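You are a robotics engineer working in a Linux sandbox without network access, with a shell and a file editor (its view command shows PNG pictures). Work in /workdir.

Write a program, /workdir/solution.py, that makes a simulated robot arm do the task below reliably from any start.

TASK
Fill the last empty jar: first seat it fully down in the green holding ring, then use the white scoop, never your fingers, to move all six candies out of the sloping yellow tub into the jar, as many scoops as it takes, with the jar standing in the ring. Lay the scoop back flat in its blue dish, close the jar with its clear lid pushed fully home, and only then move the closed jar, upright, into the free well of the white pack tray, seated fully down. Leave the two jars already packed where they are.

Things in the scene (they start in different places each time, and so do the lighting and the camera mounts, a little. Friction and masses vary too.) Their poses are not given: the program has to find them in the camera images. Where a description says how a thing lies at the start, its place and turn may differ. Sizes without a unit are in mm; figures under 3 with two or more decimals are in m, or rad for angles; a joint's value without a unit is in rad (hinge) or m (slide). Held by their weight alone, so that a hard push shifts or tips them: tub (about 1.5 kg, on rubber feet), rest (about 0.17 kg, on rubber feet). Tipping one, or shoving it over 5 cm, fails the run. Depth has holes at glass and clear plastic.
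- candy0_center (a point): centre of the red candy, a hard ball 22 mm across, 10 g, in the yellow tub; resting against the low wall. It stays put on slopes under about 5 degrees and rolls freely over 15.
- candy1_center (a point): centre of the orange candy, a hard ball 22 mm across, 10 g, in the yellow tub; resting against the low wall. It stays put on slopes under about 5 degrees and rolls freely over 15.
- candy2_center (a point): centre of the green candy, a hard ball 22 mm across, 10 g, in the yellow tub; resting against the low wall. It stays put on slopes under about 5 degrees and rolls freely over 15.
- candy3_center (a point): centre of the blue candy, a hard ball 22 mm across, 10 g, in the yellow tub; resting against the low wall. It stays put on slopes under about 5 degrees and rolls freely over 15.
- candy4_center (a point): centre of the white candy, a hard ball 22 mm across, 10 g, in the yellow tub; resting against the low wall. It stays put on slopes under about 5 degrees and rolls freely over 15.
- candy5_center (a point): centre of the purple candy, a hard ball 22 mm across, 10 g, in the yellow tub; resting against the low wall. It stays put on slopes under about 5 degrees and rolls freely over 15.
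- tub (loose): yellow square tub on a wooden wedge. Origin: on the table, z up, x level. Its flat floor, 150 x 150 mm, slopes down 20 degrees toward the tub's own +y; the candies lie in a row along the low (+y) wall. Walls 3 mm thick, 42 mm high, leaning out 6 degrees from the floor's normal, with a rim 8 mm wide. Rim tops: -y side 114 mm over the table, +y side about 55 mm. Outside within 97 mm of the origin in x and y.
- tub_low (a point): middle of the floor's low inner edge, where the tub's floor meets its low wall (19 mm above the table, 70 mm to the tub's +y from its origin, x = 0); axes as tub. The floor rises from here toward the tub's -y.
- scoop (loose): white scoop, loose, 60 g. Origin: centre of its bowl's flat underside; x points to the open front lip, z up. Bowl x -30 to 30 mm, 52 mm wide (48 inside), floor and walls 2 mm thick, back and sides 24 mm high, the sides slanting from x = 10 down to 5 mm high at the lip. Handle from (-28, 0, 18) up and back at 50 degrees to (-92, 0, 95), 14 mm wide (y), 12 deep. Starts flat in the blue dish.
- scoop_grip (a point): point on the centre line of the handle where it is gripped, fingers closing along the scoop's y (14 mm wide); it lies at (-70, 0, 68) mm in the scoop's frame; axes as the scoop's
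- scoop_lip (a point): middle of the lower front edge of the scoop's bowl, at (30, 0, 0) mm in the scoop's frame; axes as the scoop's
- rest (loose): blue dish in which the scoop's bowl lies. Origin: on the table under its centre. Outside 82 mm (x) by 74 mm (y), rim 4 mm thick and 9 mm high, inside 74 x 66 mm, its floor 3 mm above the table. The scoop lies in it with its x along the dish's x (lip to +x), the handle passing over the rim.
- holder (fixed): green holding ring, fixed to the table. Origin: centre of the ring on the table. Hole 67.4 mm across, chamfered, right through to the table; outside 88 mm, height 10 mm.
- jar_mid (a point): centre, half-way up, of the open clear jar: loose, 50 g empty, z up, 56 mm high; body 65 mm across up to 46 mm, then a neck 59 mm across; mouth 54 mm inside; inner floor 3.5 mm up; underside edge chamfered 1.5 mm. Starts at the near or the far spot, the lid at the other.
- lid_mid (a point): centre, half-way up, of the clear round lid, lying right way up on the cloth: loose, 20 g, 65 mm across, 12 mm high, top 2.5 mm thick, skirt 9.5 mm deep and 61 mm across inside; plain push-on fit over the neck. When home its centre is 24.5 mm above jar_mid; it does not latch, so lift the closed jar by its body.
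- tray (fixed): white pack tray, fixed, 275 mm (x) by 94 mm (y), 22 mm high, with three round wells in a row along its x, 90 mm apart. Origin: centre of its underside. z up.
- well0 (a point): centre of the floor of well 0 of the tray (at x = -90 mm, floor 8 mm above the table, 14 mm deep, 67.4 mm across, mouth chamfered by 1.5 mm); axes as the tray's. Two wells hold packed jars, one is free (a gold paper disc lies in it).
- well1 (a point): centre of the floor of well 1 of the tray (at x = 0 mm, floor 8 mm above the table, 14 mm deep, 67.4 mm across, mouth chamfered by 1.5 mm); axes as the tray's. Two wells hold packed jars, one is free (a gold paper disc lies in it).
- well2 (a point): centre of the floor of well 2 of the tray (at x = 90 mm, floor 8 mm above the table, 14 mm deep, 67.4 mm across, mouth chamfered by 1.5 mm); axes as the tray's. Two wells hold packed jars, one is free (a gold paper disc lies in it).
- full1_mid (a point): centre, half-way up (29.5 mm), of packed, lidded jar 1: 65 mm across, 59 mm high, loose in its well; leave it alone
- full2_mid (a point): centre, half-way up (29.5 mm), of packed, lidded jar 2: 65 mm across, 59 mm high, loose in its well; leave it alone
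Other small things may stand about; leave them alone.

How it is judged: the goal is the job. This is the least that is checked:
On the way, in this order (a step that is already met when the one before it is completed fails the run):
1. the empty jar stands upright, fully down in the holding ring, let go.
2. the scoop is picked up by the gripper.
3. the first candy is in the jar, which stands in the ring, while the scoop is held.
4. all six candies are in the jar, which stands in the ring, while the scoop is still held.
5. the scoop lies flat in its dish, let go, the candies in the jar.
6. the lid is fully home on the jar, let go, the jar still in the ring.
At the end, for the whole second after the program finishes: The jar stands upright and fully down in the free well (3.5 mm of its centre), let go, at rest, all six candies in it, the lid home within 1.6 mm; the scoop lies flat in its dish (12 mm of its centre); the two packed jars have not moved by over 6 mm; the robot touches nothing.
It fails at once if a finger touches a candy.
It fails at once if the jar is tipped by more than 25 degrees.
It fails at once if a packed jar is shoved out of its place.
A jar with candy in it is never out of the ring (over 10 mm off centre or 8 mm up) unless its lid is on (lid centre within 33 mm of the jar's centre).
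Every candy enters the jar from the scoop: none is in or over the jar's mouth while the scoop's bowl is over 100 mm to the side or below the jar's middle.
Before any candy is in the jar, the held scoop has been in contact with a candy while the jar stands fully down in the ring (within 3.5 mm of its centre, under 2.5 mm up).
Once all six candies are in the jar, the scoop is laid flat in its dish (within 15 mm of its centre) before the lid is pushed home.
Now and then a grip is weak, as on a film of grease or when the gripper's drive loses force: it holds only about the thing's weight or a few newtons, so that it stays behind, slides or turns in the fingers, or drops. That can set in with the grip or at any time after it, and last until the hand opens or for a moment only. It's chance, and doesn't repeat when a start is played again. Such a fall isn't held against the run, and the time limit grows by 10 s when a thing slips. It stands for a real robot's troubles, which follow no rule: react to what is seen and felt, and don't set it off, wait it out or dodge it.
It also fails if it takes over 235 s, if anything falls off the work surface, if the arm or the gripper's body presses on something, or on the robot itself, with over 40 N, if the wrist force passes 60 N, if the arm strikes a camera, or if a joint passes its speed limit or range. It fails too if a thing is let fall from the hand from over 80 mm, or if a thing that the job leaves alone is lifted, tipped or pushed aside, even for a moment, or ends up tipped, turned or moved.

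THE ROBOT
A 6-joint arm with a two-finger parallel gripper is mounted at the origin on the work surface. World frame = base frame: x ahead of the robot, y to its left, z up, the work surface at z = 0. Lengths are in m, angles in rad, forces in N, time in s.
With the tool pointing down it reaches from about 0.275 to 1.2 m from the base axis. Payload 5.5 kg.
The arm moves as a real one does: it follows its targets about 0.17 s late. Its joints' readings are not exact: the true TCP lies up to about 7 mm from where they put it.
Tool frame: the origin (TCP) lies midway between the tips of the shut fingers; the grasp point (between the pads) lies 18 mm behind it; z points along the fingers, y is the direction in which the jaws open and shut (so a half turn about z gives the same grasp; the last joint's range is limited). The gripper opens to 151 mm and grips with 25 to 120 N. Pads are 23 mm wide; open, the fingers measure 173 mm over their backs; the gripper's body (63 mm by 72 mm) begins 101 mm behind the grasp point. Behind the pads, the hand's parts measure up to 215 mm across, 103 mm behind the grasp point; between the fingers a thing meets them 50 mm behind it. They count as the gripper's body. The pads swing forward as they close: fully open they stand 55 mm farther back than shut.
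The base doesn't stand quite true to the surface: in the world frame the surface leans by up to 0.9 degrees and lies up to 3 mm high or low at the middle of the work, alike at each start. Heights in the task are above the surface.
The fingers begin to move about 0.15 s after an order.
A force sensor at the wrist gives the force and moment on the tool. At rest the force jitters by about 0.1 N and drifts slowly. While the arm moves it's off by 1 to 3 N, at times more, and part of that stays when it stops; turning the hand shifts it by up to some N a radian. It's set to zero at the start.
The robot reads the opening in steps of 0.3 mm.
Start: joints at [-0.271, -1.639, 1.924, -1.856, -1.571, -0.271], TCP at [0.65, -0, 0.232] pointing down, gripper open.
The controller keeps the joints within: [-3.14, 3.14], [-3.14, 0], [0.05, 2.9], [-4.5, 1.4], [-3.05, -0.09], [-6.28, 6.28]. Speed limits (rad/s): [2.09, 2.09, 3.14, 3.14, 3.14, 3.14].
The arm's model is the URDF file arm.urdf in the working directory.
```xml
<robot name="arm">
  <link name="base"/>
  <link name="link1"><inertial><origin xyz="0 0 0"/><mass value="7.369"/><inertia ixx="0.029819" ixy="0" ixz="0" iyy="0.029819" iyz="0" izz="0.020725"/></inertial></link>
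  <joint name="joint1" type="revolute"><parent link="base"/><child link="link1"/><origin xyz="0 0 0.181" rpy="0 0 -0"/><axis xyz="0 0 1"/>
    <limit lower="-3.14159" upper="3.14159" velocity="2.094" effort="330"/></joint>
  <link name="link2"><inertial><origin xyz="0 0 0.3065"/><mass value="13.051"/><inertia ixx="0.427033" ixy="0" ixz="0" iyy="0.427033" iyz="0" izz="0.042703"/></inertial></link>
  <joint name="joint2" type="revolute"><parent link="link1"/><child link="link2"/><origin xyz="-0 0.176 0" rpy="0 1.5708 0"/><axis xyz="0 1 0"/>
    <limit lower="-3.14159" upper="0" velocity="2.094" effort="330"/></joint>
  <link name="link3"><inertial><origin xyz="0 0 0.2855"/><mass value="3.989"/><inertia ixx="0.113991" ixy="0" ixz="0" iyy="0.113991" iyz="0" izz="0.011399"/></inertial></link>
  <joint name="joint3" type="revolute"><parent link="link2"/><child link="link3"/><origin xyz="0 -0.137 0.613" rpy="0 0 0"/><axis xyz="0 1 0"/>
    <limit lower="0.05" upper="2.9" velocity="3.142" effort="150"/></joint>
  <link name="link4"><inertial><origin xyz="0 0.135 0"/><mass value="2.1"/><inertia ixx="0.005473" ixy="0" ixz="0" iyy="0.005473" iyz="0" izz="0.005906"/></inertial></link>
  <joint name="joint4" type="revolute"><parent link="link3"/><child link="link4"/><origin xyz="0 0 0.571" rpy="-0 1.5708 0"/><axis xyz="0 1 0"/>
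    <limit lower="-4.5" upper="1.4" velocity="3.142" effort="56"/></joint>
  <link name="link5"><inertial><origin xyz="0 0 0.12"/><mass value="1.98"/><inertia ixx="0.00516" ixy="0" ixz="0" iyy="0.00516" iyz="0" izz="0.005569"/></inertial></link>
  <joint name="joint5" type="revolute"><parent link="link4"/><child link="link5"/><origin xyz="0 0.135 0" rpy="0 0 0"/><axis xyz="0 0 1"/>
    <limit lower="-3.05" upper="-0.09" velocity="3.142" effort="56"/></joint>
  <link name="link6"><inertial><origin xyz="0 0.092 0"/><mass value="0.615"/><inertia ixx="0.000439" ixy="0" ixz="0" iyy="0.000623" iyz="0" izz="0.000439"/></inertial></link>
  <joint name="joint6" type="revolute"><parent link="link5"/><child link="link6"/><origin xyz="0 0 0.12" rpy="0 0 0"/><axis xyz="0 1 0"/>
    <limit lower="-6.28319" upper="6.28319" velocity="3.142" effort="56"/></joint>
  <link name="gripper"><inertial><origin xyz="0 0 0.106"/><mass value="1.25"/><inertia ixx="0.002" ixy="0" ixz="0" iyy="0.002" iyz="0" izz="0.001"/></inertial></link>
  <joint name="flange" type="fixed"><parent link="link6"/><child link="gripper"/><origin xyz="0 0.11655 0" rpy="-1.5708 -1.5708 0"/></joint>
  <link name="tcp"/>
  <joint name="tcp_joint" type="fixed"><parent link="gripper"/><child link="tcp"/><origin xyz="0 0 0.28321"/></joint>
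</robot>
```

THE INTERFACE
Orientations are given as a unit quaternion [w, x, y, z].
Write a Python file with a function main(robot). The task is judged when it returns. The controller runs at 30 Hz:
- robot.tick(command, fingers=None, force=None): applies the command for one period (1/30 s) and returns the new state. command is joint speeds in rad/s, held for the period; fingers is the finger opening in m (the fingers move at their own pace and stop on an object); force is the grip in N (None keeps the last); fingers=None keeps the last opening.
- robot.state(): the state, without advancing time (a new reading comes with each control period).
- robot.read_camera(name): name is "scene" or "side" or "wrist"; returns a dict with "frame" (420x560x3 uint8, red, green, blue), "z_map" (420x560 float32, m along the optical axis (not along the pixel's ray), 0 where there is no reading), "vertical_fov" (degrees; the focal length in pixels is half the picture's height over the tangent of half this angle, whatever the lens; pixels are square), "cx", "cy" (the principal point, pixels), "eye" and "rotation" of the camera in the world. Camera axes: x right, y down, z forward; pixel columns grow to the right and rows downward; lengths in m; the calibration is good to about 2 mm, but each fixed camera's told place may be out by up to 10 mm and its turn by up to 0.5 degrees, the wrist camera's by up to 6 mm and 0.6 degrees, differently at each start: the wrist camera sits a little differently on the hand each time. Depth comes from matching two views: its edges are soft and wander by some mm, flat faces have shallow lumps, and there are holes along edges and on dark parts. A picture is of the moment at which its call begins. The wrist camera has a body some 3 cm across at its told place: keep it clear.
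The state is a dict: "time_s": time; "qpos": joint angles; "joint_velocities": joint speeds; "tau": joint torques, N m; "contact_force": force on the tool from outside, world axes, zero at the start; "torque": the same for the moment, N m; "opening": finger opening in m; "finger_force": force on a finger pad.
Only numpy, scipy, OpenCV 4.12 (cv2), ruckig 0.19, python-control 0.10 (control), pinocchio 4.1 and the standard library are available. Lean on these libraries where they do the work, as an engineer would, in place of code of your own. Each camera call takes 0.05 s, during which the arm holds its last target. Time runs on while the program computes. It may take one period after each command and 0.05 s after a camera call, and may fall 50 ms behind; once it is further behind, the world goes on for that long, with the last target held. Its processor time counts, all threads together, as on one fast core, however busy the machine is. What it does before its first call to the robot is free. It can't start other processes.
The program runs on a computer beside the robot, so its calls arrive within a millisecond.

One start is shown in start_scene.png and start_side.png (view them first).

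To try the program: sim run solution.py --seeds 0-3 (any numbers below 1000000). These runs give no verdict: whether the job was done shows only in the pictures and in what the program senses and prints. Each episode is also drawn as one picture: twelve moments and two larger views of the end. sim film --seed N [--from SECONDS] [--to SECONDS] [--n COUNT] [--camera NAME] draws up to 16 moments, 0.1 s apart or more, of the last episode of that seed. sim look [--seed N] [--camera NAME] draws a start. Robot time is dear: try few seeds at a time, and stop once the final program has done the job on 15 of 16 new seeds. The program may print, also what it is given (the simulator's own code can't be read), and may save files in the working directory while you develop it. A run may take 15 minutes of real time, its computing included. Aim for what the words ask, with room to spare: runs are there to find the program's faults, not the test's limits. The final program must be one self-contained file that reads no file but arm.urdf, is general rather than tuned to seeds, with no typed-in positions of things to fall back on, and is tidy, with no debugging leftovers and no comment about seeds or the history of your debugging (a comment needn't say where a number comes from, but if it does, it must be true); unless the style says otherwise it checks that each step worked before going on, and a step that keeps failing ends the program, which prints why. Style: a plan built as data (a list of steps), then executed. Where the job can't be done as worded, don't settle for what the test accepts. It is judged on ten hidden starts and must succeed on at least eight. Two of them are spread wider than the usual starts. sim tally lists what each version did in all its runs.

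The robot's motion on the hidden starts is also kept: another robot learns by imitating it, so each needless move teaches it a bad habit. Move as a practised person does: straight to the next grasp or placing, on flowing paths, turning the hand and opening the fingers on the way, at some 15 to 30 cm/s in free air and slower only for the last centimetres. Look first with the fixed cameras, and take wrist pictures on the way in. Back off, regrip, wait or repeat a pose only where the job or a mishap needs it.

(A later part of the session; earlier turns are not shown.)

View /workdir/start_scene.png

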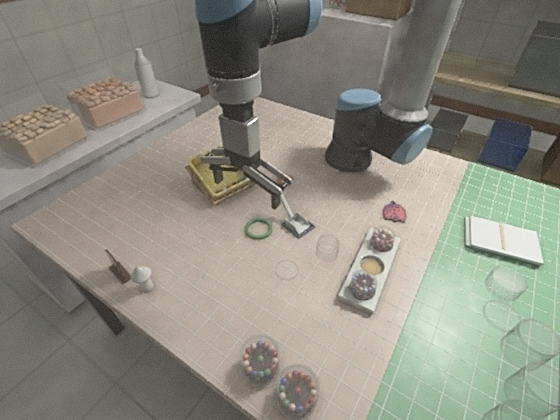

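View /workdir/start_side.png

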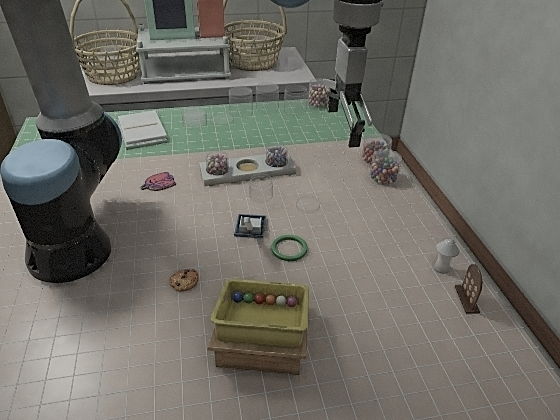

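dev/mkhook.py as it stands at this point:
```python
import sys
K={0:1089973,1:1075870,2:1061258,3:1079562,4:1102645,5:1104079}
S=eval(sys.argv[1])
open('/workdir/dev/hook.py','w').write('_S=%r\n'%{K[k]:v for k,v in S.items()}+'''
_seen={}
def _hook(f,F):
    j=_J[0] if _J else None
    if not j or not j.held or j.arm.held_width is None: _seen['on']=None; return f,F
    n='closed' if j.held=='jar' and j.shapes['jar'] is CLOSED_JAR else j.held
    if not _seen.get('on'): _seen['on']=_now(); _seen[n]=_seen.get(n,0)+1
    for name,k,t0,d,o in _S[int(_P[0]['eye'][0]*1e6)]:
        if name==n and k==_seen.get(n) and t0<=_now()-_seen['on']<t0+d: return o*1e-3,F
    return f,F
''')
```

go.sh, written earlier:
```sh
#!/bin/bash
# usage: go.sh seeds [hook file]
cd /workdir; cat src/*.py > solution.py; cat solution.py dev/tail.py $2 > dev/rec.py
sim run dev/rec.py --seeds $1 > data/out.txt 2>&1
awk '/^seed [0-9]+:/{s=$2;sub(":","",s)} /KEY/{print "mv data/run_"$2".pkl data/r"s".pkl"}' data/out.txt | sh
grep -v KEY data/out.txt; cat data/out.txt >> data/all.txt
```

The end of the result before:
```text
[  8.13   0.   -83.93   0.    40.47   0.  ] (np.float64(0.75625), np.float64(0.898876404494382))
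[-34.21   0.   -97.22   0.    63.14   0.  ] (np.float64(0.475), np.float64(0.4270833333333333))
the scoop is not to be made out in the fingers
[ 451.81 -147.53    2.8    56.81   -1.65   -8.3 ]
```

```bash
cd /workdir; python3 dev/mkhook.py "{1:[('scoop',1,3.9,99,14.0),('lid',1,.55,.25,66),('closed',1,.5,.25,66)], 2:[('scoop',1,.55,.25,16),('scoop',2,1.3,.3,16),('lid',1,.05,.3,66),('closed',1,.05,.6,66)], 3:[('scoop',1,.1,99,14.2),('scoop',2,5.5,99,14.0),('closed',1,3.6,.3,66)], 0:[('scoop',1,7.8,99,14.0),('jar',1,1.0,.25,66),('lid',1,1.45,.25,66)]}"
time dev/go.sh 0-3 dev/hook.py; python3 dev/sum.py 0 1 2 3 2>&1 | cut -c1-330
```

```text
seed 0: ran (31.11 s, 0.57 s of it while the program computed)
  peaks (forces smoothed over 0.04 s; joint_speed as a share of its limit): {'wrist_N': 39.5, 'joint_speed': 0.48}
  printed:
    seat the jar in the ring: the hand bumped into something
    scoop the candies into the jar: the grip on the scoop is weak
    scoop the candies into the jar: the grip on the scoop is weak
    scoop the candies into the jar: the scoop is not to be made out in the fingers
    scoop the candies into the jar: the scoop is not to be made out in the fingers
    scoop the candies into the jar: the scoop is not to be made out in the fingers
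    scoop the candies into the jar: the scoop is not to be made out in the fingers
    scoop the candies into the jar: the scoop is not to be made out in the fingers
    scoop the candies into the jar: the scoop is not to be made out in the fingers
    Stopped at 'scoop the candies into the jar': no success in 8 tries; the last time, the scoop is not to be made out in the fingers
seed 1: ran (63.55 s, 0.72 s of it while the program computed)
  peaks (forces smoothed over 0.04 s; joint_speed as a share of its limit): {'wrist_N': 9.42, 'joint_speed': 0.35}
  printed:
    scoop the candies into the jar: the grip on the scoop is weak
    close the jar: it slipped out of the fingers
    pack the jar: it slipped out of the fingers
    The jar is filled, closed and packed.
seed 2: ran (16.52 s, 1.04 s of it while the program computed)
  peaks (forces smoothed over 0.04 s; joint_speed as a share of its limit): {'wrist_N': 60.72, 'joint_speed': 0.3}
  printed:
    scoop the candies into the jar: the grip on the scoop is weak
    scoop the candies into the jar: it slipped out of the fingers
    scoop the candies into the jar: the hand bumped into something
    scoop the candies into the jar: the hand bumped into something
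    scoop the candies into the jar: the hand bumped into something
    scoop the candies into the jar: the hand bumped into something
    scoop the candies into the jar: the hand bumped into something
    scoop the candies into the jar: the hand bumped into something
    Stopped at 'scoop the candies into the jar': no success in 8 tries; the last time, the hand bumped into something
seed 3: ran (28.61 s, 0.46 s of it while the program computed)
  peaks (forces smoothed over 0.04 s; joint_speed as a share of its limit): {'wrist_N': 8.47, 'joint_speed': 0.37}
  printed:
    scoop the candies into the jar: the grip on the scoop is weak
    scoop the candies into the jar: the grip on the scoop is weak
    scoop the candies into the jar: the scoop is not to be made out in the fingers
    scoop the candies into the jar: the scoop is not to be made out in the fingers
    scoop the candies into the jar: the scoop is not to be made out in the fingers
    scoop the candies into the jar: the scoop is not to be made out in the fingers
    scoop the candies into the jar: the scoop is not to be made out in the fingers
    scoop the candies into the jar: the scoop is not to be made out in the fingers
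    Stopped at 'scoop the candies into the jar': no success in 8 tries; the last time, the scoop is not to be made out in the fingers
seed 0 drawn, picture: /workdir/pics/film_24_0.png
seed 1 drawn, picture: /workdir/pics/film_24_1.png
seed 2 drawn, picture: /workdir/pics/film_24_2.png
seed 3 drawn, picture: /workdir/pics/film_24_3.png
4 run
== seed 0 T 29.8 Fmax 49 at 4.6 weak [('t4.4', 'after 1.3', 'for 0.1', '0.0N'), ('t12.9', 'after 1.6', 'for 0.0', '6.2N')] gaps []
  press [(1.9, [-0.2, -0.0, -2.1])]
  pitch [0.0, -1.0, 0.3, 5.7, 5.8, 5.7, 6.2, 37.3] x [0.3, 1.6, 15.0]
   JAR:[100,100] JAR_BODY:[100,67] RING:[92,93] None:[96,25,23,23,32,34,34,14,23,20,12,23] SCOOP:[92,88,86,90,79,87,25,27,27,31,26,28] TUB:[85,89] JAR_IN_RING:[100]
== seed 1 T 62.1 Fmax 18 at 43.6 weak [('t44.4', 'after 0.9', 'for 0.4', '0.0N'), ('t53.2', 'after 0.8', 'for 0.4', '0.0N')] gaps [(45.5, 0.18), (54.3, 0.18)]
  press [(1.2, [0.0, 0.0, 0.4]), (0.8, [-0.0, 0.1, 0.3]), (1.2, [0.1, -0.1, 0.6]), (1.4, [-0.1, -0.1, 0.3])]
  pitch [0.0, -0.2, 11.6, 0.6, 0.6, 1.3, 1.3, 1.8, 1.8, 2.4, -0.0, 0.0] x [-0.0, 0.2, 1.6]
   JAR:[100,100] JAR_BODY:[100,100] RING:[92] SCOOP:[88,87,55,27,18,14,25,13,30,27,77,31] TUB:[86,86,82,89] None:[22,53,77,74,26,26,13,14,22,29,78,77] JAR_IN_RING:[86,89,86] DISH:[58] LID:[100,8,2,4,8,7,6,4,10,12,12,11] SEATED_JAR:[55] CLOSED_JAR:[100,3,9,9,14,7,15,9,30,23,12,19] DISC:[34]
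== seed 2 T 16.3 Fmax 62 at 14.2 weak [('t10.9', 'after 0.9', 'for 0.3', '0.0N')] gaps []
  press [(1.3, [0.0, 0.0, 0.3])]
  pitch [0.0] x [-0.2]
   JAR:[100,99] JAR_BODY:[99] RING:[93] SCOOP:[96,28,34,29,29,22,33,56,34,30,10,13] None:[19]
== seed 3 T 27.3 Fmax 19 at 3.6 weak [] gaps []
  press [(1.2, [0.0, -0.0, 0.6]), (0.8, [-0.0, -0.0, -0.1])]
  pitch [-0.0, 0.5, 0.5, 1.3] x [0.6]
   JAR:[100,100] JAR_BODY:[99] RING:[91] SCOOP:[91,85,84,79,86,21,23,22,22,22,22,22] TUB:[83] JAR_IN_RING:[100] None:[24,16,17,16,28,8,15,10,15,26,15,18]

real	3m21.274s
user	0m0.110s
sys	0m0.014s
```

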